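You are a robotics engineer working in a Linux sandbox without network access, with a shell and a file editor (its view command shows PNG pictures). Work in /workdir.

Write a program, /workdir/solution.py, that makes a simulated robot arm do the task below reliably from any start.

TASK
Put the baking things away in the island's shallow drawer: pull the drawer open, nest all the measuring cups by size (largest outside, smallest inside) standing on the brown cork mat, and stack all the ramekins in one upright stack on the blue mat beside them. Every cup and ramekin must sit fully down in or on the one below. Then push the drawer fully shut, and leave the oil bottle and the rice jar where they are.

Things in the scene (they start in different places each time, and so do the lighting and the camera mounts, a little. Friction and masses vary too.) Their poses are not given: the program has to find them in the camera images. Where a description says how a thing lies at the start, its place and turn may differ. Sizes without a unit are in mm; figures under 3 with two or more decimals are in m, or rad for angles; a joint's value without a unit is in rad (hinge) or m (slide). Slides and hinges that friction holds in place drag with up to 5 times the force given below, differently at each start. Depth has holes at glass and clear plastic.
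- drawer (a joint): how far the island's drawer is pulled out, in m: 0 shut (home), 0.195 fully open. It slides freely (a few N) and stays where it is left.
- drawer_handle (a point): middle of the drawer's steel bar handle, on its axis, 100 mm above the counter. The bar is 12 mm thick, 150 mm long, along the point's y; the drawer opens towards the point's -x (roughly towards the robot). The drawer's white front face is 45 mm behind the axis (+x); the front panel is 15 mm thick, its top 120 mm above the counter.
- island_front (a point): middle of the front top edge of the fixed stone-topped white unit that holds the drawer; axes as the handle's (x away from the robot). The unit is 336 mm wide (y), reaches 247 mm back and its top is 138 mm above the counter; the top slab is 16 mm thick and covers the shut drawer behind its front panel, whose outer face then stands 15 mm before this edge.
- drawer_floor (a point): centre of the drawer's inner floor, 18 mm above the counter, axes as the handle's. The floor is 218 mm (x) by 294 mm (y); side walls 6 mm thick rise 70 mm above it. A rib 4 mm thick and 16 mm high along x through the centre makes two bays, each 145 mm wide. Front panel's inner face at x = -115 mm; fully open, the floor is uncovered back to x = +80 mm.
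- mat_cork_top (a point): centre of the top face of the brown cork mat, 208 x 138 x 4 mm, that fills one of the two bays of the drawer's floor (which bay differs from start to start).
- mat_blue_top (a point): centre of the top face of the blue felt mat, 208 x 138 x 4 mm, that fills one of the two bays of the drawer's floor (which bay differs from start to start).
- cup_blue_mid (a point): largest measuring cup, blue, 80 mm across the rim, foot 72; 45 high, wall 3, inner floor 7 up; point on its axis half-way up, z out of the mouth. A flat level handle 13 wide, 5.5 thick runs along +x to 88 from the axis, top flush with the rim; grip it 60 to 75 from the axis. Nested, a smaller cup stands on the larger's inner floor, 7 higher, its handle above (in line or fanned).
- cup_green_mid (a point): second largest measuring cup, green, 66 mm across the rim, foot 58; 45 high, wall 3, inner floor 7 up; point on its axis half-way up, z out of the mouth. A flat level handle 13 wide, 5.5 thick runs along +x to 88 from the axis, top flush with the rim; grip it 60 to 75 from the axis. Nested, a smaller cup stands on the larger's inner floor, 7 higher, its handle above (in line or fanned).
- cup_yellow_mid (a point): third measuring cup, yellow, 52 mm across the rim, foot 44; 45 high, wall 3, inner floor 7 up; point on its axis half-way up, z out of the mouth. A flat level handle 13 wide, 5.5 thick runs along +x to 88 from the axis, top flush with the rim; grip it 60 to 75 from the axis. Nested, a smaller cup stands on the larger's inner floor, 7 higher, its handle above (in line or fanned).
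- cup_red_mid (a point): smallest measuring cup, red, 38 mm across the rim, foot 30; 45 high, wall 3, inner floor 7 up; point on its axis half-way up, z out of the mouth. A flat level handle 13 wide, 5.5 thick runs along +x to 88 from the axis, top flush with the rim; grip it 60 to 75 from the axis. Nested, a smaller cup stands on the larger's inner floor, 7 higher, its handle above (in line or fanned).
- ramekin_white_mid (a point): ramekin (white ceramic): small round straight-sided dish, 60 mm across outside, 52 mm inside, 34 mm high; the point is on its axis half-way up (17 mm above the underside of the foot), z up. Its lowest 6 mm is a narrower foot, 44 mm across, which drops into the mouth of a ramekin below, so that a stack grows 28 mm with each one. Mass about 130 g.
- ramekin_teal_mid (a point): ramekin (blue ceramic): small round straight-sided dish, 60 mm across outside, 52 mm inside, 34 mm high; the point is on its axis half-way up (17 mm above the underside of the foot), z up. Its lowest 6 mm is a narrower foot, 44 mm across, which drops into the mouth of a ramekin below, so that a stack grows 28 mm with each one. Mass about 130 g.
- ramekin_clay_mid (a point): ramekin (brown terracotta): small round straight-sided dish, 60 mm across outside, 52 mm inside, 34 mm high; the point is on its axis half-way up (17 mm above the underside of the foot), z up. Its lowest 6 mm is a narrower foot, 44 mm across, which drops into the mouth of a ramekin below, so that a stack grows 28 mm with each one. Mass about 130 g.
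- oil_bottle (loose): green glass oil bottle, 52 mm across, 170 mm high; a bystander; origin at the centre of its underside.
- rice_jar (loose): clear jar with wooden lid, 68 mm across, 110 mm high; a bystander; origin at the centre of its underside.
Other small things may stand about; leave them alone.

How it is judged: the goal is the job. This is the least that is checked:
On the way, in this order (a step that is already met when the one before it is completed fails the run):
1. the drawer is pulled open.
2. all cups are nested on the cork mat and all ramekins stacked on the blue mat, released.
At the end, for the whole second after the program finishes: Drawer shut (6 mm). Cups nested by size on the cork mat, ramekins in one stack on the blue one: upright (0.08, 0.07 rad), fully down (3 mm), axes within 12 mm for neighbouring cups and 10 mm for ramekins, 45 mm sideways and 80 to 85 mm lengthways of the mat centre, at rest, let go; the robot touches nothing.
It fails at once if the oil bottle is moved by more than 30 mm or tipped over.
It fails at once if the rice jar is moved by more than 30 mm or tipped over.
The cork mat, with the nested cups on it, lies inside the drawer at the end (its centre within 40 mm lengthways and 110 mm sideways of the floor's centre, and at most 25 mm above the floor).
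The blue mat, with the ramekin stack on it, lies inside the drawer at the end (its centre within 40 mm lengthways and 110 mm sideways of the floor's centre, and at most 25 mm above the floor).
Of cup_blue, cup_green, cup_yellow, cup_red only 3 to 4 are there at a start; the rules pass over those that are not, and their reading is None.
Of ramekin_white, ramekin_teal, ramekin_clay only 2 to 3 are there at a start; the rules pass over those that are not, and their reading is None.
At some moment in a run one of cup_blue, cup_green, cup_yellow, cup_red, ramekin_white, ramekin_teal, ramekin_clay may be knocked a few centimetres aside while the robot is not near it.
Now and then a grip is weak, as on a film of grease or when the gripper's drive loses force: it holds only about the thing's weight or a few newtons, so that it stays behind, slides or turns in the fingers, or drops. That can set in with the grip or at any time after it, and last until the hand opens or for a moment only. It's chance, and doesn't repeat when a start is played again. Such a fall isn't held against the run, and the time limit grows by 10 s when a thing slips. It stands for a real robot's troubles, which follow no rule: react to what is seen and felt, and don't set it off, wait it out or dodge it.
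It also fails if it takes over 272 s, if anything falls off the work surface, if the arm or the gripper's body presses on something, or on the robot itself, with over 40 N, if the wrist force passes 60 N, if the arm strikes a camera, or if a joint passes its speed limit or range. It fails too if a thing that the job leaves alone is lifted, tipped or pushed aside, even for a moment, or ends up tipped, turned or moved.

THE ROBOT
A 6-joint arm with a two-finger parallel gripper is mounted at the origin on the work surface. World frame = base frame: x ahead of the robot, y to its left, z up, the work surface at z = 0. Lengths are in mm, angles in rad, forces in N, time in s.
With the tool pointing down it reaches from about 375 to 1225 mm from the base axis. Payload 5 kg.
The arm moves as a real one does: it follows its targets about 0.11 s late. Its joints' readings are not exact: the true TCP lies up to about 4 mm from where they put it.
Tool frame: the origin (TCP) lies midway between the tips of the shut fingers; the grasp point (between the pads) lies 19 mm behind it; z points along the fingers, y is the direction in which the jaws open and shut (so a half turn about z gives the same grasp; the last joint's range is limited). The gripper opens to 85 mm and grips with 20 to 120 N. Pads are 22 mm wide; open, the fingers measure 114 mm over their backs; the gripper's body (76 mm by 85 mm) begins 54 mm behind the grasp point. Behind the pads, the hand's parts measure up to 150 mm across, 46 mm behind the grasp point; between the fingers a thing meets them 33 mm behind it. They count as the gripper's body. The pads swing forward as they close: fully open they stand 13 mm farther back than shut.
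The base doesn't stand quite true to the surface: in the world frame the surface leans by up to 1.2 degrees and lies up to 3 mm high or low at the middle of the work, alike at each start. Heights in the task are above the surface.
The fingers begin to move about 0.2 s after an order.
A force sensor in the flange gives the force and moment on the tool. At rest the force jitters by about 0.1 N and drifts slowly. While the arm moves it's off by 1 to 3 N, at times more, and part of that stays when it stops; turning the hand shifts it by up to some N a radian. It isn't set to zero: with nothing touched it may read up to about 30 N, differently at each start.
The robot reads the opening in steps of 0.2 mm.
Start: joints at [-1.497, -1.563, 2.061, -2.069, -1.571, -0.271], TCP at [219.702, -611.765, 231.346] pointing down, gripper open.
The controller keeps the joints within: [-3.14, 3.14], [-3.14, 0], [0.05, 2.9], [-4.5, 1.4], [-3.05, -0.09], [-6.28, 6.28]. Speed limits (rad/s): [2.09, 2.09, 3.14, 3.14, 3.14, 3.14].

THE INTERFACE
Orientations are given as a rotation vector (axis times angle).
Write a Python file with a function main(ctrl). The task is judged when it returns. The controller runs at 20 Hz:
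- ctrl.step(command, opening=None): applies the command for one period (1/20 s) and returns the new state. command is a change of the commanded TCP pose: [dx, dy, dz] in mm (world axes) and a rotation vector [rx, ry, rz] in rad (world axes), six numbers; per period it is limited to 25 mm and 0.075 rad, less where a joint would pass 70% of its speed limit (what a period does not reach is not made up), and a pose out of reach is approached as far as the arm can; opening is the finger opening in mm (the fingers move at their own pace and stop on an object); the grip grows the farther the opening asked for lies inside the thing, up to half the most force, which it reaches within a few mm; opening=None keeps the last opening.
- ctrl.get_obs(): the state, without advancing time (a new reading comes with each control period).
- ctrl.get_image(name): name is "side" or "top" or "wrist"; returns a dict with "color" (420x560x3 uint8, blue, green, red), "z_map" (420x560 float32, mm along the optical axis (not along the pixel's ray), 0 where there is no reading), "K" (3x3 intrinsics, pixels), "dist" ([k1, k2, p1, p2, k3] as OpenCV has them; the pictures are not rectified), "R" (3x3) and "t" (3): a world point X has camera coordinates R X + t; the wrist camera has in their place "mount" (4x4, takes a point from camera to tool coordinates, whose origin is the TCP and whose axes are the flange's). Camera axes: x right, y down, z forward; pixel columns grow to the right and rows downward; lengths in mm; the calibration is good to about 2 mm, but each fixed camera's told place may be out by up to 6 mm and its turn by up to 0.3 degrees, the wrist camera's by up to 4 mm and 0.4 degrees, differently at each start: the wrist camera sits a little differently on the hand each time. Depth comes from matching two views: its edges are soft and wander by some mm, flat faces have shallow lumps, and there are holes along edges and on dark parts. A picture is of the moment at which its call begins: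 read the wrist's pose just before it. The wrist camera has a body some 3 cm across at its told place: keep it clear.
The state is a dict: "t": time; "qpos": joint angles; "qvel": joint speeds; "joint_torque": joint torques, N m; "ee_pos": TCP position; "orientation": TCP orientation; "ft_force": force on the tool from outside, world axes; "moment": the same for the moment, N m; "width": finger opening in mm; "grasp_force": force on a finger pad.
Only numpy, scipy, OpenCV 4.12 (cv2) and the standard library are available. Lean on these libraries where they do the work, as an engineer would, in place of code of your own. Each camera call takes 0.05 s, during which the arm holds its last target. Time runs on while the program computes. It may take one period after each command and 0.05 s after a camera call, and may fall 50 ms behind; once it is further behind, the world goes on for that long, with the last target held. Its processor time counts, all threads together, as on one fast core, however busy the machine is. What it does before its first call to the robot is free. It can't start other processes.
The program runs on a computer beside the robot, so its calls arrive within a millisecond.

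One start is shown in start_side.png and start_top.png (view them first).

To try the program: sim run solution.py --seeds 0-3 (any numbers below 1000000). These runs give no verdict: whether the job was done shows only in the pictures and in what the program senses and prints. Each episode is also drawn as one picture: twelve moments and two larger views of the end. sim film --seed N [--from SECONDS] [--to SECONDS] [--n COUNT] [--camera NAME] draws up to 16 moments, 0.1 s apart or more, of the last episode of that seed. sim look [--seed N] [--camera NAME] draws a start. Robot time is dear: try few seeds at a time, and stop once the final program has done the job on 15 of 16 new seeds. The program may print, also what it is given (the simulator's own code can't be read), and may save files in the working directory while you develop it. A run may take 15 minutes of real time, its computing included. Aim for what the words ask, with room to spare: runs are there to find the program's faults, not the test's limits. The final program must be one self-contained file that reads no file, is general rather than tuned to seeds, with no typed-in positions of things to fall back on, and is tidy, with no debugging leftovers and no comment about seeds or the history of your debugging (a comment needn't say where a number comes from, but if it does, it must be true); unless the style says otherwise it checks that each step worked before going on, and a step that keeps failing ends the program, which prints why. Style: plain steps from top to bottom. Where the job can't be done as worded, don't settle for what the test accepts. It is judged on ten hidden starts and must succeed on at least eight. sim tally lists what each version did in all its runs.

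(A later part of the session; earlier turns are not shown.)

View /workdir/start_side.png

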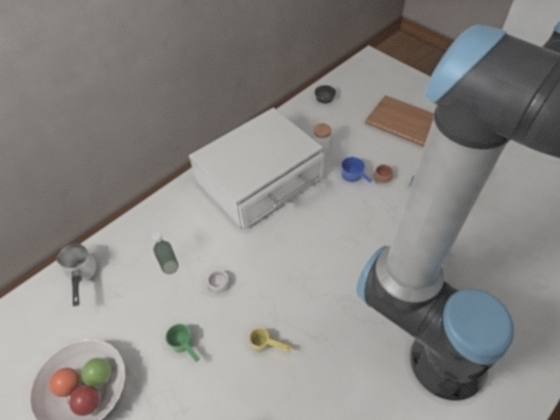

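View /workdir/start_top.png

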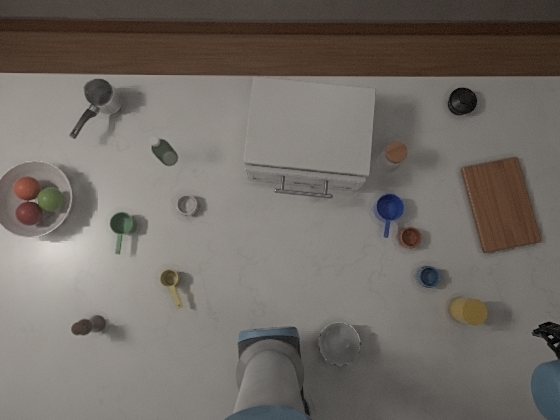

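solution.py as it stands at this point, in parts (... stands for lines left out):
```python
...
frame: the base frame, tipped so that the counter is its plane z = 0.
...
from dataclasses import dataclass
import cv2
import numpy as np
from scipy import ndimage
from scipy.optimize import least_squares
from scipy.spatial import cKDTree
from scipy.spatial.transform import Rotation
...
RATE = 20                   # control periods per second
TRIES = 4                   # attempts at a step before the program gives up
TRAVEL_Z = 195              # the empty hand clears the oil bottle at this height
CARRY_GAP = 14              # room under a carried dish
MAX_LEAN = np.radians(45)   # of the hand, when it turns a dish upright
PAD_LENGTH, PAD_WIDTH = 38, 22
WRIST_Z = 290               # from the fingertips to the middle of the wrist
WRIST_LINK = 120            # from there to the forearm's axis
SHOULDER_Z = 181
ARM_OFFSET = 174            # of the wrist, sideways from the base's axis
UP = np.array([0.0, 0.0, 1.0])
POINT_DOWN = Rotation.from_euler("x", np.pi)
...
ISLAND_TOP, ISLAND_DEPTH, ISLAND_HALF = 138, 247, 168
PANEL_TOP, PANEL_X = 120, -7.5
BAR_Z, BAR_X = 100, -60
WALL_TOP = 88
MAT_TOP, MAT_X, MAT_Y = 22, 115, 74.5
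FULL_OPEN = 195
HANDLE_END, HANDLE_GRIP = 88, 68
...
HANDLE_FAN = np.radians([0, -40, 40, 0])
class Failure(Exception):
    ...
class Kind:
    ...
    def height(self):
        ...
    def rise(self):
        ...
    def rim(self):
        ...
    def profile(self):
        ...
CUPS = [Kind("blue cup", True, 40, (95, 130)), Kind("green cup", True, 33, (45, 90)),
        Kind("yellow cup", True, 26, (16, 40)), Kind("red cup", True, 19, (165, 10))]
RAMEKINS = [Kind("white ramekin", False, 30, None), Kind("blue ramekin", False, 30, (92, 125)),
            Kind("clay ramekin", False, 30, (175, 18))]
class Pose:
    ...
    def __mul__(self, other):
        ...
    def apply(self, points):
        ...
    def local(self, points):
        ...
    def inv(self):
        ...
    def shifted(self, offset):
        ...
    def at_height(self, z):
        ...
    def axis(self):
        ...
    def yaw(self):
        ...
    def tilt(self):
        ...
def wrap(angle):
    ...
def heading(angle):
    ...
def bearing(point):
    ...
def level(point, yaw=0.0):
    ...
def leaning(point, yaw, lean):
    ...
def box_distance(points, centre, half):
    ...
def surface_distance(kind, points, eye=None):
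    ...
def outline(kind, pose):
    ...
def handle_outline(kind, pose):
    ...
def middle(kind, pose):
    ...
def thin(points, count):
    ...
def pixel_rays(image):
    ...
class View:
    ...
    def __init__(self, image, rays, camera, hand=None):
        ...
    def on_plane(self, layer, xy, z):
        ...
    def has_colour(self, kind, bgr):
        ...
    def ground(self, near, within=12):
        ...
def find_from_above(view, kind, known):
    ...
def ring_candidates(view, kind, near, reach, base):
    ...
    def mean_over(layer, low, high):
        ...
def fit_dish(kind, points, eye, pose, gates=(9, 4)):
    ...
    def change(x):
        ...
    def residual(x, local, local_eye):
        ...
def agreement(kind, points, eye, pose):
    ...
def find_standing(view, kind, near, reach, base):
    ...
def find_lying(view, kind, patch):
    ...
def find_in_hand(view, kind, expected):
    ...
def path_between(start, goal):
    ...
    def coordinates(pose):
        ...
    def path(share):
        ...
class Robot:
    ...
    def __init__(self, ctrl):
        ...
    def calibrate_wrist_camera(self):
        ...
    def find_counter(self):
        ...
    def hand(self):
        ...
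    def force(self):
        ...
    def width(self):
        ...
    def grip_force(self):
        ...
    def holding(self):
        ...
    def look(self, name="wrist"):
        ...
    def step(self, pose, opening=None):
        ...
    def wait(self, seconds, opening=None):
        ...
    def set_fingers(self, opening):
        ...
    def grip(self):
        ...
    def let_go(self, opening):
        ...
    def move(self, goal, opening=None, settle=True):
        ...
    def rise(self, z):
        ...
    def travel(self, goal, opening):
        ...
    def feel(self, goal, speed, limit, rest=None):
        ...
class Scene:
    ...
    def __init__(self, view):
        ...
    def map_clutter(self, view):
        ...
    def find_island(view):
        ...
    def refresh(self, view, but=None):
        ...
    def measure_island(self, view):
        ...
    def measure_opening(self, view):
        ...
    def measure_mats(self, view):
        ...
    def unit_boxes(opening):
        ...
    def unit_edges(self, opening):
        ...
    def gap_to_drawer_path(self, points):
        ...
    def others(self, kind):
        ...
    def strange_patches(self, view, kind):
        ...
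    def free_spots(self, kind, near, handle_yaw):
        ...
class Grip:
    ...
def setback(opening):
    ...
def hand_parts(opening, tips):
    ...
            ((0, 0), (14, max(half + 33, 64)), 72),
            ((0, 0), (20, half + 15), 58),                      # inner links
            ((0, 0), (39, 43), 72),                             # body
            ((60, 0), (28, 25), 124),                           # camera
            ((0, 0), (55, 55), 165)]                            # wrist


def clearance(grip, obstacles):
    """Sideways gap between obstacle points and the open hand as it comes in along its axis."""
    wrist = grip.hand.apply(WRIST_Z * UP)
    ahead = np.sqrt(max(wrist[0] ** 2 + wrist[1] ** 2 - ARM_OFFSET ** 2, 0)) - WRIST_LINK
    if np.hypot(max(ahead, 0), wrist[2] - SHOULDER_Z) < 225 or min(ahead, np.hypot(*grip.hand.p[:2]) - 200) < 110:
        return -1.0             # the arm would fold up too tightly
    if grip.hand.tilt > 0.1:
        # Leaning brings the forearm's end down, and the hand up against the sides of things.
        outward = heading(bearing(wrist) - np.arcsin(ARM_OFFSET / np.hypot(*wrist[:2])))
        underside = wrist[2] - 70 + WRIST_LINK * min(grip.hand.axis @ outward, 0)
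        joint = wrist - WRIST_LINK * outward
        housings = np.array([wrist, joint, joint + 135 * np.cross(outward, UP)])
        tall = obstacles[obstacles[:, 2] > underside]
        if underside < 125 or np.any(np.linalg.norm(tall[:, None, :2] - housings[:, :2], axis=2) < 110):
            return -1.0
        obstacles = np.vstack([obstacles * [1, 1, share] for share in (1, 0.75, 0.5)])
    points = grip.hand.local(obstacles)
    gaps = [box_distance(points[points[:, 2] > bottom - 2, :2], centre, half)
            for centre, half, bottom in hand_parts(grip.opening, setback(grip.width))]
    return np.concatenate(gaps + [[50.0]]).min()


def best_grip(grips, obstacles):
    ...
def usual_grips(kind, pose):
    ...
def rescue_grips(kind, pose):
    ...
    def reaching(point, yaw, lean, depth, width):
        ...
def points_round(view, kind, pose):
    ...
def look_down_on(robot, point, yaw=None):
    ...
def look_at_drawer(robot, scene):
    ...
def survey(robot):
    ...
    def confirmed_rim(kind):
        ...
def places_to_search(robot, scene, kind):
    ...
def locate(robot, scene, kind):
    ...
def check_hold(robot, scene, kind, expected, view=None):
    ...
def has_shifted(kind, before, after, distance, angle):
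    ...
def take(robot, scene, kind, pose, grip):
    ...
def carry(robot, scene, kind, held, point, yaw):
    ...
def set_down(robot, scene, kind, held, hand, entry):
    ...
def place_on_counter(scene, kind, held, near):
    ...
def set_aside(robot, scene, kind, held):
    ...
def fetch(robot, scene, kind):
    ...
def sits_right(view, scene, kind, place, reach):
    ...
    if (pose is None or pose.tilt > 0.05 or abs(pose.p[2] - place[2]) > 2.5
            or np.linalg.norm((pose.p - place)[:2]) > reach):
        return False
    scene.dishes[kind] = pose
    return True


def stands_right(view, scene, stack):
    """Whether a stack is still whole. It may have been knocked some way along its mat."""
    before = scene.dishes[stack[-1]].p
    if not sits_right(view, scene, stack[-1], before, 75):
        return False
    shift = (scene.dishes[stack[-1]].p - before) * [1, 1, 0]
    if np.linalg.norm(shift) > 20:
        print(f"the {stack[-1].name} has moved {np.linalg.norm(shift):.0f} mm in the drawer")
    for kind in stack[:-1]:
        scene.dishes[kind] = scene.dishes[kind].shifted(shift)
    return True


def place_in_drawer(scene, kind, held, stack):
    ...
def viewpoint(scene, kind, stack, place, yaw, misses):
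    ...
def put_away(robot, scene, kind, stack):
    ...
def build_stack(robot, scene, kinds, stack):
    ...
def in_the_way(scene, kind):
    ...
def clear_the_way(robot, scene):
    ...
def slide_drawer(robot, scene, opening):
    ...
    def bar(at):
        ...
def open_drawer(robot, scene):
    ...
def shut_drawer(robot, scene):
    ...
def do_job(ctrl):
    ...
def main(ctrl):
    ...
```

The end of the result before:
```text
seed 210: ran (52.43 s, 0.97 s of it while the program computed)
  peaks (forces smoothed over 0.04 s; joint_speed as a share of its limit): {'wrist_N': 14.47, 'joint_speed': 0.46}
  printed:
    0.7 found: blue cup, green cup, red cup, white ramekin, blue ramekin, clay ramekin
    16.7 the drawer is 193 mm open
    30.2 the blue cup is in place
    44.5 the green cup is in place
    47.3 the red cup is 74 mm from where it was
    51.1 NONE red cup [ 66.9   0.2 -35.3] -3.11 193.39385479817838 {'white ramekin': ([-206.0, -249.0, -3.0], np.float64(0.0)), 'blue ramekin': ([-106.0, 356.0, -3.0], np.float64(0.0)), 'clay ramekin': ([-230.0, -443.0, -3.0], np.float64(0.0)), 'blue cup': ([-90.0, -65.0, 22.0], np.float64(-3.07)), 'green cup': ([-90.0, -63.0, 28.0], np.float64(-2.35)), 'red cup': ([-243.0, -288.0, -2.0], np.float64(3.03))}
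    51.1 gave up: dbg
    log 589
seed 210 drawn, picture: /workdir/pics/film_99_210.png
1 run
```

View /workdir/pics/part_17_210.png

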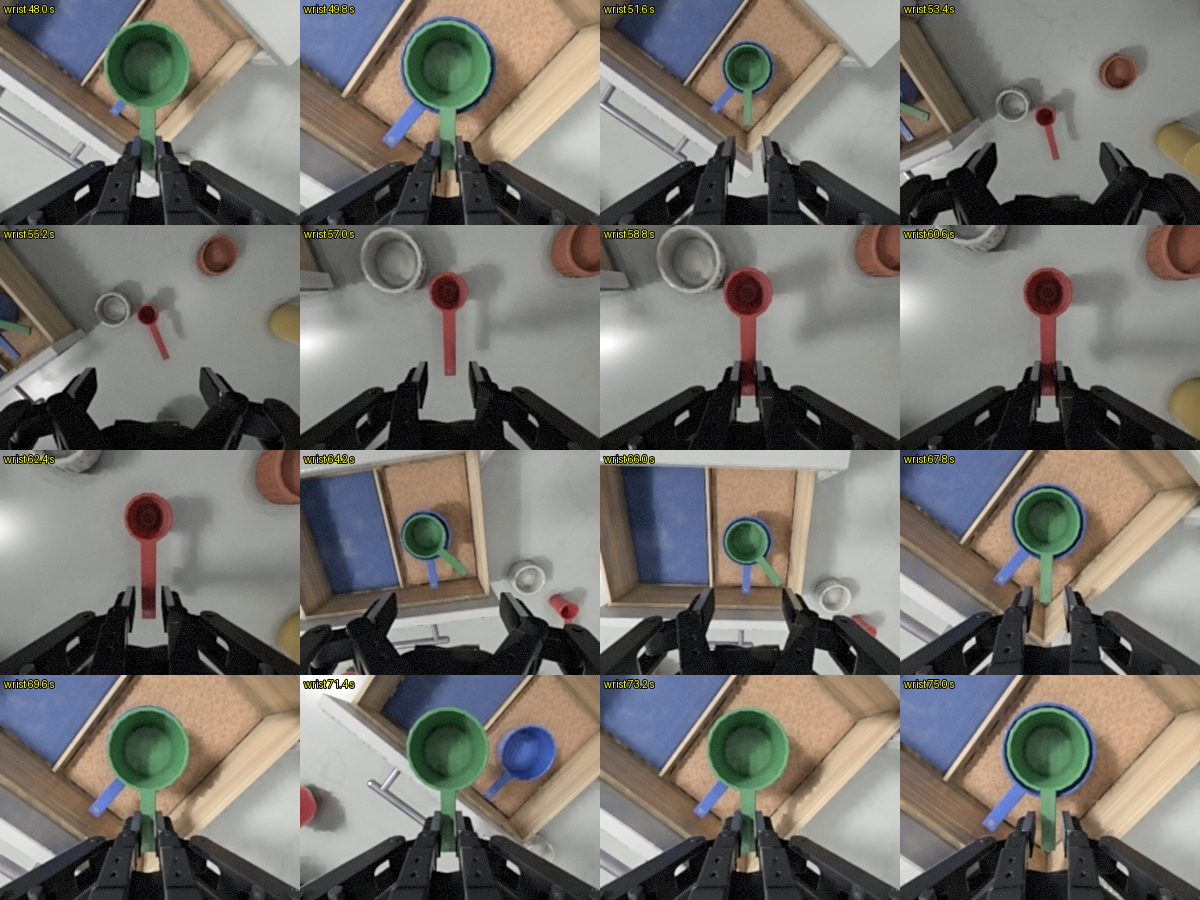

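```bash
cd /workdir && md5sum solution.py && grep -n "def place_in_drawer" -A75 solution.py; grep -n "def drawer_points\|def drawer_cloud\|MAT_TOP" solution.py; sim tally | tail -20
```

```text
25c833ed1bc4b66b1f6299989b6a479e  solution.py
1148:def place_in_drawer(scene, kind, held, stack):
1149-    """Where the held dish goes and the hand's yaw for it, with room for both; None if there is no room."""
1150-    side = scene.cork_side if kind.is_cup else -scene.cork_side
1151-    if stack:
1152-        places = [scene.dishes[stack[-1]].p + kind.rise * UP]
1153-    else:
1154-        x, y = (MAT_X - 12, MAT_Y - 9) if kind.is_cup else (MAT_X - 19, MAT_Y)
1155-        places = [scene.island.apply([x - scene.opening + along, side * (y + out), MAT_TOP])
1156-                  for out in (0, 15) for along in (0, 25, -25, 45)]
1157-    # A ramekin best goes in with the jaws along the drawer, where the hand has most room.
1158-    best_yaw = scene.island.yaw + side * (HANDLE_FAN[len(stack)] if kind.is_cup else np.pi / 2)
1159-    strangers = [outline(other, pose) for other, pose in scene.dishes.items() if other not in [kind, *stack]]
1160-    around = np.vstack([scene.unit_edges(scene.opening), *strangers])
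1161-    around = around[around[:, 2] > MAT_TOP + 15]
1162-    plan = cKDTree(around[:, :2])
1163-    around = np.vstack([around] + [handle_outline(other, scene.dishes[other]) + 3 * UP for other in stack])
1164-    width = 13 if kind.is_cup else 60
1165-    for place in places:
1166-        for yaw in best_yaw + np.radians(sorted(range(-176, 180, 8), key=abs)):
1167-            goal = level(place, yaw + held.yaw)
1168-            if (plan.query(outline(kind, goal)[:, :2])[0].min() > 3
1169-                    and clearance(Grip(goal * held.inv(), width + 10, width), around) > 4):
1170-                return place, yaw
1171-    return None
1172-
1173-
1174-def viewpoint(scene, kind, stack, place, yaw, misses):
1175-    """Where the held dish waits, beside the stack, so that one picture shows both.
1176-
1177-    Each look that misses the stack is followed by one from another distance.
1178-    """
1179-    frame = level(place, yaw)
1180-    if not stack:
1181-        return place
1182-    if not kind.is_cup:
1183-        return frame.apply([(-65, -110, -30)[misses], 0, 0])
1184-    ahead, aside = ((8, 8), (8, 50), (45, 0))[misses]
1185-    inward = np.sign(frame.local(scene.island.apply([-scene.opening / 2, 0, 0]))[1])
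1186-    return frame.apply([ahead, inward * (2 * kind.radius + stack[-1].radius + aside), 0])
1187-
1188-
1189-def put_away(robot, scene, kind, stack):
1190-    """One try at putting a dish on its mat or on the stack there. True if it then sits fully down."""
1191-    held = fetch(robot, scene, kind)
1192-    misses = 0
1193-    plan = place_in_drawer(scene, kind, held, stack)
1194-    for _ in range(2 * TRIES):
1195-        if plan is None or misses == 3:
1196-            if not stack:
1197-                raise Failure(f"there is no room for the {kind.name} on its mat")
1198-            print(f"the {stack.pop().name} has to be put in its place again")
1199-            break
1200-        place, yaw = plan
1201-        waiting = level(viewpoint(scene, kind, stack, place, yaw, misses), yaw)
1202-        carry(robot, scene, kind, held, waiting.apply(-held.p), yaw)
1203-        view = robot.look()
1204-        held = check_hold(robot, scene, kind, held, view)
1205-        if held is None:
1206-            return False
1207-        if held.tilt > 0.15 or (not kind.is_cup and held.p[2] < -20):
1208-            print(f"the {kind.name} has slid in the hand")
1209-            break
1210-        if stack and not stands_right(view, scene, stack):
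1211-            misses += 1
1212-            continue
1213-        misses = 0
1214-        plan = place_in_drawer(scene, kind, held, stack)
1215-        # What is left of the camera's error cancels out while the hand keeps the yaw at which it looked.
1216-        if plan is None or abs(wrap(plan[1] - yaw)) > 0.3:
1217-            continue
1218-        place, yaw = plan
1219-        hand = level(place, yaw + held.yaw) * held.inv()
1220-        if set_down(robot, scene, kind, held, hand, kind.height - kind.rise if stack else 2):
1221-            if sits_right(look_down_on(robot, place, yaw), scene, kind, place, 7 if stack else 25):
1222-                return True
1223-            print(f"the {kind.name} does not sit right")
35:MAT_TOP, MAT_X, MAT_Y = 22, 115, 74.5
656:            mat = box_distance(points, [-self.opening / 2, side * MAT_Y, MAT_TOP], [60, 50, 5]) == 0
669:                   ((0, -153, 0), (230, 153, MAT_TOP)),                         # floor and mats
1155:        places = [scene.island.apply([x - scene.opening + along, side * (y + out), MAT_TOP])
1161:    around = around[around[:, 2] > MAT_TOP + 15]
versions 1-9: 29 runs
version 10, dev.py: 2 runs, on seeds 7-8; peak wrist force 17 N, highest fall 0 mm, largest shift of a thing to be left alone 0 mm
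version 11, dev.py: 1 runs, on seeds 8; peak wrist force 17 N, highest fall 60 mm, largest shift of a thing to be left alone 0 mm
version 12, dev.py: 3 runs, on seeds 9-11; peak wrist force 25 N, highest fall 131 mm, largest shift of a thing to be left alone 0 mm
version 13, dev.py: 4 runs, on seeds 8-11; peak wrist force 23 N, highest fall 116 mm, largest shift of a thing to be left alone 0 mm
version 14, dev.py: 3 runs, on seeds 12-14; peak wrist force 22 N, highest fall 97 mm, largest shift of a thing to be left alone 0 mm
version 15, dev.py: 2 runs, on seeds 5-6; peak wrist force 16 N, highest fall 133 mm, largest shift of a thing to be left alone 0 mm
version 16, dev.py: 1 runs, on seeds 5; peak wrist force 16 N, highest fall 29 mm, largest shift of a thing to be left alone 0 mm
version 17, dev.py: 2 runs, on seeds 5,11; peak wrist force 17 N, highest fall 122 mm, largest shift of a thing to be left alone 0 mm
version 18, probe.py: 30 runs, on seeds 100-129; peak wrist force 0 N, highest fall 0 mm, largest shift of a thing to be left alone 0 mm
version 19, probe2.py: 3 runs, on seeds 121,123,125; peak wrist force 0 N, highest fall 0 mm, largest shift of a thing to be left alone 0 mm
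version 20, solution.py as it stands: 18 runs, on seeds 121,125,200-215; peak wrist force 20 N, highest fall 2 mm, largest shift of a thing to be left alone 0 mm
version 21, dev.py: 1 runs, on seeds 210; peak wrist force 14 N, highest fall 0 mm, largest shift of a thing to be left alone 0 mm
```

```bash
cd /workdir && sed -n 600,720p solution.py; grep -n "def clearance" -A30 solution.py; grep -n "^class Pose" -A45 solution.py; grep -n "HANDLE_FAN" solution.py; sed -n 1223,1360p solution.py
```

```text
        points = points[np.unique(np.round(points[:, :2] / 6), axis=0, return_index=True)[1]]
        # Only the cap of the glass bottle gives depth: its body is added round what is that tall.
        caps = thin(points[points[:, 2] > 150], 30)
        bodies = [caps + 20 * heading(a) - 25 * UP for a in np.linspace(0, 2 * np.pi, 12)]
        self.clutter = np.vstack([points, *bodies])

    @staticmethod
    def find_island(view):
        labels, count = ndimage.label(view.valid & (np.abs(view.points[..., 2] - ISLAND_TOP) < 8))
        if count:
            top = view.points[labels == 1 + np.argmax(np.bincount(labels.ravel())[1:])]
            centre, size, angle = cv2.minAreaRect(top[:, :2].astype(np.float32))
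            if abs(min(size) - ISLAND_DEPTH) < 30 and abs(max(size) - 2 * ISLAND_HALF) < 30:
                yaw = np.radians((angle + 45) % 90 - 45)
                return level(np.r_[centre, 0] - ISLAND_DEPTH / 2 * heading(yaw), yaw)
        raise Failure("the island is not to be seen")

    def refresh(self, view, but=None):
        """Follow, in the top camera, dishes on the counter that have been knocked aside."""
        for kind, last in self.dishes.items():
            if kind != but and last.p[2] < 12:
                pose = find_from_above(view, kind, {})
                if pose is not None and 25 < np.linalg.norm(pose.p - last.p) < 100:
                    self.dishes[kind] = pose

    def measure_island(self, view):
        """Refine the island's pose on its front edge and the bar of the shut drawer."""
        points = self.island.local(view.points[view.solid])
        top = points[(np.abs(points[:, 2] - ISLAND_TOP) < 11) & (points[:, 0] > 15) & (np.abs(points[:, 1]) < 130)]
        if len(top) < 1000:
            raise Failure("the wrist camera does not see the island")
        lift = np.median(top[:, 2]) - ISLAND_TOP
        top = points[(np.abs(points[:, 2] - lift - ISLAND_TOP) < 4) & (points[:, 0] > -30)]
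        across = np.arange(-130, 131, 10)
        front = [np.percentile(top[np.abs(top[:, 1] - y) < 5, 0], 0.5) for y in across]
        slope, x = np.polyfit(across, front, 1)
        bar = points[(np.abs(points[:, 2] - lift - BAR_Z - 4) < 5) & (np.abs(points[:, 0] - x - BAR_X) < 15)
                     & (np.abs(points[:, 1]) < 110)]
        y = np.percentile(bar[:, 1], [1, 99]).mean() if len(bar) > 100 else 0.0
        self.island = self.island * level([x + slope * y - 1, y, lift], -np.arctan(slope))

    def measure_opening(self, view):
        """How far the drawer is out, from the top of its front panel."""
        points = self.island.local(view.points[view.solid])
        x = points[(np.abs(points[:, 2] - PANEL_TOP) < 3) & (np.abs(points[:, 1]) < 50)
                   & (points[:, 0] < 2) & (points[:, 0] > -FULL_OPEN - 30), 0]
        if len(x) < 100:
            raise Failure("the wrist camera does not see the drawer's front")
        x = x[np.abs(x - np.median(x)) < 14]
        self.opening = PANEL_X - np.percentile(x, [5, 95]).mean()

    def measure_mats(self, view):
        """The cork mat is the redder of the two."""
        points, colours = self.island.local(view.points[view.solid]), view.colour[view.solid]
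        redness = []
        for side in (1, -1):
            mat = box_distance(points, [-self.opening / 2, side * MAT_Y, MAT_TOP], [60, 50, 5]) == 0
            if mat.sum() < 200:
                raise Failure("the mats are not to be seen")
            blue, _, red = np.median(colours[mat], axis=0)
            redness.append((red - blue) / (red + blue))
        self.cork_side = 1 if redness[0] > redness[1] else -1

    @staticmethod
    def unit_boxes(opening):
        """The island's and the drawer's parts, each as its lowest and highest corner."""
        fixed = [((0, -ISLAND_HALF, 122), (ISLAND_DEPTH, ISLAND_HALF, ISLAND_TOP))]
        sliding = [((-15, -165, 0), (0, 165, PANEL_TOP)),                       # front panel
                   ((0, -153, 0), (6, 153, WALL_TOP)),                          # front wall
                   ((0, -153, 0), (230, 153, MAT_TOP)),                         # floor and mats
                   ((0, -2, 0), (230, 2, 34)),                                  # rib
                   ((BAR_X - 6, -80, BAR_Z - 6), (-15, 80, BAR_Z + 6))]         # bar and its posts
        for side in (1, -1):
            fixed.append(((0, 161 * side - 7, 0), (ISLAND_DEPTH, 161 * side + 7, ISLAND_TOP)))
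            sliding.append(((0, 150 * side - 3, 0), (230, 150 * side + 3, WALL_TOP)))
        return np.vstack([fixed, np.array(sliding) - [opening, 0, 0]])

    def unit_edges(self, opening):
        """Points along the upper edges of those parts."""
        lines = []
        for (x0, y0, _), (x1, y1, z) in self.unit_boxes(opening):
            corners = [(x0, y0, z), (x1, y0, z), (x1, y1, z), (x0, y1, z), (x0, y0, z)]
            lines += [np.linspace(a, b, int(np.linalg.norm(np.subtract(a, b)) / 6) + 2)
                      for a, b in zip(corners, corners[1:])]
        return self.island.apply(np.vstack(lines))

    def gap_to_drawer_path(self, points):
        """Level distance of points from the island and the ground that the drawer passes over."""
        front = BAR_X - 6 - FULL_OPEN
        q = self.island.local(points)[..., :2]
        return np.minimum(box_distance(q, [(ISLAND_DEPTH - 15 - FULL_OPEN) / 2, 0],
                                       [(ISLAND_DEPTH + 15 + FULL_OPEN) / 2, ISLAND_HALF]),
                          box_distance(q, [front / 2, 0], [-front / 2, 78]))

    def others(self, kind):
        """Points on all that is known to stand about, but for one dish."""
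        dishes = [outline(other, pose) for other, pose in self.dishes.items() if other != kind]
        return np.vstack([self.clutter, self.just_seen, self.unit_edges(self.opening), *dishes])

    def strange_patches(self, view, kind):
        """Patches of a picture, largest first, that have this kind's colour and are nothing else known."""
        margin, least_area = (5, 200) if view.hand else (12, 25)
        height = view.points[..., 2] - view.ground(view.camera.p)
        mask = view.valid & (height > margin) & (height < TRAVEL_Z - 3)
        if mask.any():
            mask[mask] = view.has_colour(kind, view.colour[mask])
        points = view.points[mask]
        strange = cKDTree(self.clutter[:, :2]).query(points[:, :2], distance_upper_bound=12)[0] > 12
        for low, high in self.unit_boxes(self.opening):
            strange &= box_distance(self.island.local(points), (low + high) / 2, (high - low) / 2) > margin
        for other, pose in self.dishes.items():
            if other != kind:
                strange[strange] = surface_distance(other, pose.local(points[strange])) > margin - 1
        mask[mask] = strange
        core = ndimage.binary_opening(mask & view.solid, np.ones((2, 2)))
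        labels, _ = ndimage.label(ndimage.binary_closing(core, np.ones((7, 7) if view.hand else (3, 3))))
        areas = np.bincount(labels[mask], minlength=1)[1:]
        return [mask & (labels == i + 1) for i in np.argsort(-areas)[:3] if areas[i] > least_area]

    def free_spots(self, kind, near, handle_yaw):
        """Places on the counter, best first, with room for a dish and for the hand to take it again."""
765:def clearance(grip, obstacles):
766-    """Sideways gap between obstacle points and the open hand as it comes in along its axis."""
767-    wrist = grip.hand.apply(WRIST_Z * UP)
768-    ahead = np.sqrt(max(wrist[0] ** 2 + wrist[1] ** 2 - ARM_OFFSET ** 2, 0)) - WRIST_LINK
769-    if np.hypot(max(ahead, 0), wrist[2] - SHOULDER_Z) < 225 or min(ahead, np.hypot(*grip.hand.p[:2]) - 200) < 110:
770-        return -1.0             # the arm would fold up too tightly
771-    if grip.hand.tilt > 0.1:
772-        # Leaning brings the forearm's end down, and the hand up against the sides of things.
773-        outward = heading(bearing(wrist) - np.arcsin(ARM_OFFSET / np.hypot(*wrist[:2])))
774-        underside = wrist[2] - 70 + WRIST_LINK * min(grip.hand.axis @ outward, 0)
775-        joint = wrist - WRIST_LINK * outward
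776-        housings = np.array([wrist, joint, joint + 135 * np.cross(outward, UP)])
777-        tall = obstacles[obstacles[:, 2] > underside]
778-        if underside < 125 or np.any(np.linalg.norm(tall[:, None, :2] - housings[:, :2], axis=2) < 110):
779-            return -1.0
780-        obstacles = np.vstack([obstacles * [1, 1, share] for share in (1, 0.75, 0.5)])
781-    points = grip.hand.local(obstacles)
782-    gaps = [box_distance(points[points[:, 2] > bottom - 2, :2], centre, half)
783-            for centre, half, bottom in hand_parts(grip.opening, setback(grip.width))]
784-    return np.concatenate(gaps + [[50.0]]).min()
785-
786-
787-def best_grip(grips, obstacles):
788-    """The best liked of the grips that have room, and its clearance; (None, 0) if none has."""
789-    gaps = np.array([clearance(grip, obstacles) for grip in grips])
790-    if not np.any(gaps > 2.5):
791-        return None, 0.0
792-    best = np.argmax(np.where(gaps > 2.5, np.minimum(gaps, 12) + [grip.liking for grip in grips], -np.inf))
793-    return grips[best], gaps[best]
794-
795-
86:class Pose:
87-    """A rigid frame. A dish's origin is the middle of its underside; a cup's handle is its x."""
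88-    p: np.ndarray
89-    r: Rotation
90-
91-    def __mul__(self, other):
92-        return Pose(self.apply(other.p), self.r * other.r)
93-
94-    def apply(self, points):
95-        return np.asarray(points, float) @ self.r.as_matrix().T + self.p
96-
97-    def local(self, points):
98-        return (np.asarray(points, float) - self.p) @ self.r.as_matrix()
99-
100-    def inv(self):
101-        return Pose(self.local(np.zeros(3)), self.r.inv())
102-
103-    def shifted(self, offset):
104-        return Pose(self.p + offset, self.r)
105-
106-    def at_height(self, z):
107-        return Pose(np.r_[self.p[:2], z], self.r)
108-
109-    @property
110-    def axis(self):
111-        return self.r.apply(UP)
112-
113-    @property
114-    def yaw(self):
115-        """Turn about the vertical that is left when the tilt is taken out."""
116-        _, _, z, w = self.r.as_quat()
117-        return wrap(2 * np.arctan2(z, w))
118-
119-    @property
120-    def tilt(self):
121-        return np.arccos(np.clip(self.axis[2], -1, 1))
122-
123-
124-def wrap(angle):
125-    return (angle + np.pi) % (2 * np.pi) - np.pi
126-
127-
128-def heading(angle):
129-    return np.array([np.cos(angle), np.sin(angle), 0.0])
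130-
131-
40:HANDLE_FAN = np.radians([0, -40, 40, 0])
1158:    best_yaw = scene.island.yaw + side * (HANDLE_FAN[len(stack)] if kind.is_cup else np.pi / 2)
            print(f"the {kind.name} does not sit right")
            return False
    held = check_hold(robot, scene, kind, held)
    if held is not None:
        set_aside(robot, scene, kind, held)
    return False


def build_stack(robot, scene, kinds, stack):
    """Add to the stack, in order, the dishes that it still lacks."""
    setbacks = 0
    while len(stack) < len(kinds):
        kind = kinds[len(stack)]
        if put_away(robot, scene, kind, stack):
            print(f"the {kind.name} is in place")
            stack.append(kind)
        else:
            setbacks += 1
            if setbacks > TRIES:
                raise Failure(f"the {kind.name} cannot be put away")


# ---------------------------------------------------------------- the drawer

def in_the_way(scene, kind):
    """Whether the opening drawer would hit a dish, or leave too little room to grip it."""
    pose = scene.dishes[kind]
    wide_grips = [grip for grip in usual_grips(kind, pose) if grip.opening > grip.width + 20]
    return (scene.gap_to_drawer_path(outline(kind, pose)).min() < 10
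            or best_grip(wide_grips, scene.unit_edges(FULL_OPEN))[1] < 10)


def clear_the_way(robot, scene):
    for _ in range(2 * TRIES):
        scene.refresh(robot.look("top"))
        kind = next((kind for kind in scene.dishes if in_the_way(scene, kind)), None)
        if kind is None:
            return
        print(f"moving the {kind.name} out of the drawer's way")
        set_aside(robot, scene, kind, fetch(robot, scene, kind))
        locate(robot, scene, kind)
    raise Failure("the drawer's way cannot be cleared")


def slide_drawer(robot, scene, opening):
    """Take the bar between the fingers and slide the drawer to its stop at an opening, slowly at the end.

    The fingers stay a little apart, so that the bar can shift along them and the drawer cannot bind.
    """
    def bar(at):
        return scene.island.apply([BAR_X - at, 0, BAR_Z - 14])

    slack = 3.0
    way = 1 if opening > 0 else -1
    hand = level(bar(scene.opening), scene.island.yaw + np.pi / 2)
    robot.travel(hand.at_height(TRAVEL_Z), 38)
    rest = robot.force
    robot.move(hand.shifted(35 * UP), settle=False)
    if robot.feel(hand.p, 50, 10, rest):
        robot.set_fingers(12 + 2 * slack)
        if abs(opening - scene.opening) < 12 or robot.feel(bar(opening - 6 * way), 80, 35, rest):
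            robot.feel(bar(opening + (slack + 8) * way), 5, 5)
        robot.move(robot.target.shifted(way * slack * heading(scene.island.yaw)), settle=False)
        robot.set_fingers(34)
    scene.opening = opening


def open_drawer(robot, scene):
    for _ in range(TRIES):
        slide_drawer(robot, scene, FULL_OPEN)
        view = look_at_drawer(robot, scene)
        scene.measure_opening(view)
        if scene.opening > FULL_OPEN - 10:
            print(f"the drawer is {scene.opening:.0f} mm open")
            scene.measure_mats(view)
            return
    raise Failure(f"the drawer opens only {scene.opening:.0f} mm")


def shut_drawer(robot, scene):
    for _ in range(TRIES):
        slide_drawer(robot, scene, 0)
        scene.measure_opening(look_at_drawer(robot, scene))
        if scene.opening < 3:
            print(f"the drawer is shut to {scene.opening:.1f} mm")
            return
    raise Failure(f"the drawer stays {scene.opening:.0f} mm open")


# ---------------------------------------------------------------- the job

def do_job(ctrl):
    # 1. See from above what is there.
    robot = Robot(ctrl)
    scene = survey(robot)
    cups = [kind for kind in CUPS if kind in scene.dishes]
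    ramekins = [kind for kind in RAMEKINS if kind in scene.dishes]
    print("found:", ", ".join(kind.name for kind in cups + ramekins))
    if len(cups) < 3 or len(ramekins) < 2:
        raise Failure("some cups or ramekins are not to be seen")

    # 2. Move aside the dishes that stand in the drawer's way.
    clear_the_way(robot, scene)

    # 3. Pull the drawer open.
    scene.measure_island(look_at_drawer(robot, scene))
    open_drawer(robot, scene)

    # 4. Nest the cups, largest first, stack the ramekins, and see that both still stand right.
    nest, stack = [], []
    for _ in range(TRIES):
        build_stack(robot, scene, cups, nest)
        build_stack(robot, scene, ramekins, stack)
        view = look_at_drawer(robot, scene)
        scene.measure_opening(view)
        upset = [pile for pile in (nest, stack) if not stands_right(view, scene, pile)]
        if not upset:
            break
        for pile in upset:
            print(f"the {pile.pop().name} has to be put in its place again")
    else:
        raise Failure("the dishes do not stay in their places")

    # 5. Push the drawer shut.
    shut_drawer(robot, scene)


def main(ctrl):
    try:
        do_job(ctrl)
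        print("done: everything is put away and the drawer is shut")
    except Failure as reason:
        print("gave up:", reason)
```

```bash
cd /workdir && cat > off.py <<'E'
import pickle,numpy as np,solution as S
from solution import *
op,side,ds,hp,hq,ip,iy=pickle.load(open('d/none.pkl','rb'))
print(op,side,ip,iy,hp)
sc=Scene.__new__(Scene)
sc.island=level(ip,iy);sc.opening=op;sc.cork_side=side
K={k.name:k for k in CUPS+RAMEKINS}
sc.dishes={K[n]:Pose(np.array(p),Rotation.from_quat(q)) for n,p,q in ds}
held=Pose(np.array(hp),Rotation.from_quat(hq))
for k,p in sc.dishes.items(): print(k.name,sc.island.local(p.p).round(),round(p.yaw-iy,2))
kind=[k for k in CUPS if 'red' in k.name][0]; stack=[CUPS[0],CUPS[1]]
print(place_in_drawer(sc,kind,held,stack))
place=sc.dishes[stack[-1]].p+kind.rise*UP
best=iy+side*HANDLE_FAN[2]
strangers=[outline(o,p) for o,p in sc.dishes.items() if o not in [kind,*stack]]
a=np.vstack([sc.unit_edges(op),*strangers]);a=a[a[:,2]>MAT_TOP+15]
pl=cKDTree(a[:,:2]);a2=np.vstack([a]+[handle_outline(o,sc.dishes[o])+3*UP for o in stack])
for d in range(-176,180,8):
    g=level(place,best+np.radians(d)+held.yaw)
    dd,ii=pl.query(outline(kind,g)[:,:2]);j=ii[dd.argmin()]
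    print(d,round(dd.min(),1),sc.island.local(a[j]).round(),round(clearance(Grip(g*held.inv(),23,13),a2),1))
E
python3 off.py
```

```text
193.39385479817838 -1 [680.35517742  40.237409     3.43944085] 0.10102962768767165 [ 66.87909419   0.20703406 -35.28074542]
white ramekin [-206. -249.   -3.] -0.1
blue ramekin [-106.  356.   -3.] -0.1
clay ramekin [-230. -443.   -3.] -0.1
blue cup [-90. -65.  22.] -3.17
green cup [-90. -63.  28.] -2.45
red cup [-243. -288.   -2.] 2.93
None
-176 13.3 [   0. -109.  138.] 0.0
-168 7.9 [ -0. -97. 138.] 0.0
-160 4.0 [  0. -85. 138.] 0.0
-152 2.0 [  0. -74. 138.] 0.0
-144 1.9 [ -0. -62. 138.] 1.2
-136 1.5 [ -0. -62. 138.] 1.4
-128 2.7 [  0. -50. 138.] 0.0
-120 5.5 [ -0. -38. 138.] 0.0
-112 9.9 [ -0. -27. 138.] 0.0
-104 3.0 [-22.  -2.  34.] 0.0
-96 2.3 [-40.  -2.  34.] 0.0
-88 1.1 [-52.  -2.  34.] 0.0
-80 1.3 [-64.  -2.  34.] 1.0
-72 1.7 [-58.   2.  34.] 6.6
-64 0.8 [-70.  -2.  34.] 14.9
-56 2.0 [-93.   2.  34.] 24.6
-48 0.1 [-87.   2.  34.] 34.5
-40 2.0 [-111.   -2.   34.] 42.7
-32 2.0 [-105.    2.   34.] 36.4
-24 0.3 [-117.    2.   34.] 28.3
-16 0.7 [-129.    2.   34.] 21.7
-8 1.9 [-140.    2.   34.] 16.0
0 3.0 [-152.   -2.   34.] 7.9
8 11.5 [-164.   -2.   34.] 0.2
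16 14.0 [-187.  -35.   88.] 0.0
24 11.0 [-187.  -47.   88.] 0.0
32 9.7 [-187.  -59.   88.] 0.0
40 9.7 [-187.  -59.   88.] 0.0
48 10.0 [-187.  -71.   88.] 0.0
56 12.1 [-187.  -82.   88.] 0.0
64 15.7 [-187.  -94.   88.] 0.0
72 21.0 [-187. -106.   88.] 0.0
80 20.3 [-152. -147.   88.] 0.0
88 12.4 [-140. -147.   88.] 0.0
96 6.3 [-129. -147.   88.] 0.0
104 2.7 [-123. -147.   88.] 0.0
112 2.2 [-123. -147.   88.] 1.1
120 2.3 [ -93. -147.   88.] 2.0
128 2.6 [ -81. -147.   88.] 3.9
136 2.4 [ -87. -147.   88.] 2.6
144 1.9 [ -58. -147.   88.] 1.3
152 2.5 [ -58. -147.   88.] 1.7
160 6.0 [ -52. -147.   88.] 0.7
168 11.7 [ -40. -147.   88.] 0.0
176 19.5 [ -28. -147.   88.] 0.0
```

```bash
cd /workdir && sed -i 's/around = around\[around\[:, 2\] > MAT_TOP + 15\]/around = around[scene.island.local(around)[:, 2] > MAT_TOP + 15]/' solution.py && python3 off.py | sed -n 8p; grep -nE "\[(:, |\.\.\., )?2\] *[<>]" solution.py; grep -n "def stands_right" -B32 -A32 solution.py
```

```text
(array([597.62831732, -31.92728424,  38.69329112]), np.float64(-0.5971020731100601))
248:    raised = view.valid & (view.points[..., 2] > 14)
252:            raised[raised] = (np.linalg.norm(points[:, :2] - pose.p[:2], axis=1) > 38) | (points[:, 2] > 38)
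337:        points = view.points[view.solid & close & (view.points[..., 2] > base + 4)]
547:        if self.target.p[2] < z - 1:
593:        points = points[(points[:, 2] > 12) & (points[:, 2] < 190)]
595:        keep &= (np.hypot(points[:, 0], points[:, 1]) > 330) | (points[:, 2] < 100)     # nor the robot's shoulder
602:        caps = thin(points[points[:, 2] > 150], 30)
620:            if kind != but and last.p[2] < 12:
725:        low, tall = cKDTree(others[:, :2]), cKDTree(others[others[:, 2] > 65, :2])
777:        tall = obstacles[obstacles[:, 2] > underside]
782:    gaps = [box_distance(points[points[:, 2] > bottom - 2, :2], centre, half)
974:    points = view.points[close & (view.points[..., 2] > outline(kind, pose)[:, 2].min() + 4)]
1011:    obstacles = obstacles[obstacles[:, 2] > 45]
1041:    if robot.holding and robot.hand.p[2] - hand.p[2] > 3.5:
1106:        tall = known[(known[:, 2] > 85) & (np.linalg.norm(known[:, :2] - pose.p[:2], axis=1) < 450)]
1161:    around = around[scene.island.local(around)[:, 2] > MAT_TOP + 15]
1207:        if held.tilt > 0.15 or (not kind.is_cup and held.p[2] < -20):
1103-        pose = locate(robot, scene, kind)
1104-        known = scene.others(kind)
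1105-        # Low things are judged by the fresh picture; tall ones may reach out of it.
1106-        tall = known[(known[:, 2] > 85) & (np.linalg.norm(known[:, :2] - pose.p[:2], axis=1) < 450)]
1107-        obstacles = np.vstack([scene.just_seen, tall])
1108-        grip, _ = best_grip(usual_grips(kind, pose), obstacles)
1109-        if grip is not None:
1110-            held = take(robot, scene, kind, pose, grip)
1111-            if held is not None:
1112-                return held
1113-            continue
1114-        print(f"the {kind.name} is hemmed in" if pose.tilt < 0.3 else
1115-              f"the {kind.name} is tipped by {np.degrees(pose.tilt):.0f} degrees")
1116-        grip, _ = best_grip(rescue_grips(kind, pose), obstacles)
1117-        if grip is None:
1118-            raise Failure(f"there is no room to grip the {kind.name}")
1119-        held = take(robot, scene, kind, pose, grip)
1120-        if held is not None:
1121-            set_aside(robot, scene, kind, held)
1122-    raise Failure(f"the {kind.name} cannot be picked up")
1123-
1124-
1125-def sits_right(view, scene, kind, place, reach):
1126-    """Whether a dish is seen upright, at the height of a place and within reach of it."""
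1127-    pose = find_standing(view, kind, place, reach, place[2])
1128-    if (pose is None or pose.tilt > 0.05 or abs(pose.p[2] - place[2]) > 2.5
1129-            or np.linalg.norm((pose.p - place)[:2]) > reach):
1130-        return False
1131-    scene.dishes[kind] = pose
1132-    return True
1133-
1134-
1135:def stands_right(view, scene, stack):
1136-    """Whether a stack is still whole. It may have been knocked some way along its mat."""
1137-    before = scene.dishes[stack[-1]].p
1138-    if not sits_right(view, scene, stack[-1], before, 75):
1139-        return False
1140-    shift = (scene.dishes[stack[-1]].p - before) * [1, 1, 0]
1141-    if np.linalg.norm(shift) > 20:
1142-        print(f"the {stack[-1].name} has moved {np.linalg.norm(shift):.0f} mm in the drawer")
1143-    for kind in stack[:-1]:
1144-        scene.dishes[kind] = scene.dishes[kind].shifted(shift)
1145-    return True
1146-
1147-
1148-def place_in_drawer(scene, kind, held, stack):
1149-    """Where the held dish goes and the hand's yaw for it, with room for both; None if there is no room."""
1150-    side = scene.cork_side if kind.is_cup else -scene.cork_side
1151-    if stack:
1152-        places = [scene.dishes[stack[-1]].p + kind.rise * UP]
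1153-    else:
1154-        x, y = (MAT_X - 12, MAT_Y - 9) if kind.is_cup else (MAT_X - 19, MAT_Y)
1155-        places = [scene.island.apply([x - scene.opening + along, side * (y + out), MAT_TOP])
1156-                  for out in (0, 15) for along in (0, 25, -25, 45)]
1157-    # A ramekin best goes in with the jaws along the drawer, where the hand has most room.
1158-    best_yaw = scene.island.yaw + side * (HANDLE_FAN[len(stack)] if kind.is_cup else np.pi / 2)
1159-    strangers = [outline(other, pose) for other, pose in scene.dishes.items() if other not in [kind, *stack]]
1160-    around = np.vstack([scene.unit_edges(scene.opening), *strangers])
1161-    around = around[scene.island.local(around)[:, 2] > MAT_TOP + 15]
1162-    plan = cKDTree(around[:, :2])
1163-    around = np.vstack([around] + [handle_outline(other, scene.dishes[other]) + 3 * UP for other in stack])
1164-    width = 13 if kind.is_cup else 60
1165-    for place in places:
1166-        for yaw in best_yaw + np.radians(sorted(range(-176, 180, 8), key=abs)):
1167-            goal = level(place, yaw + held.yaw)
```

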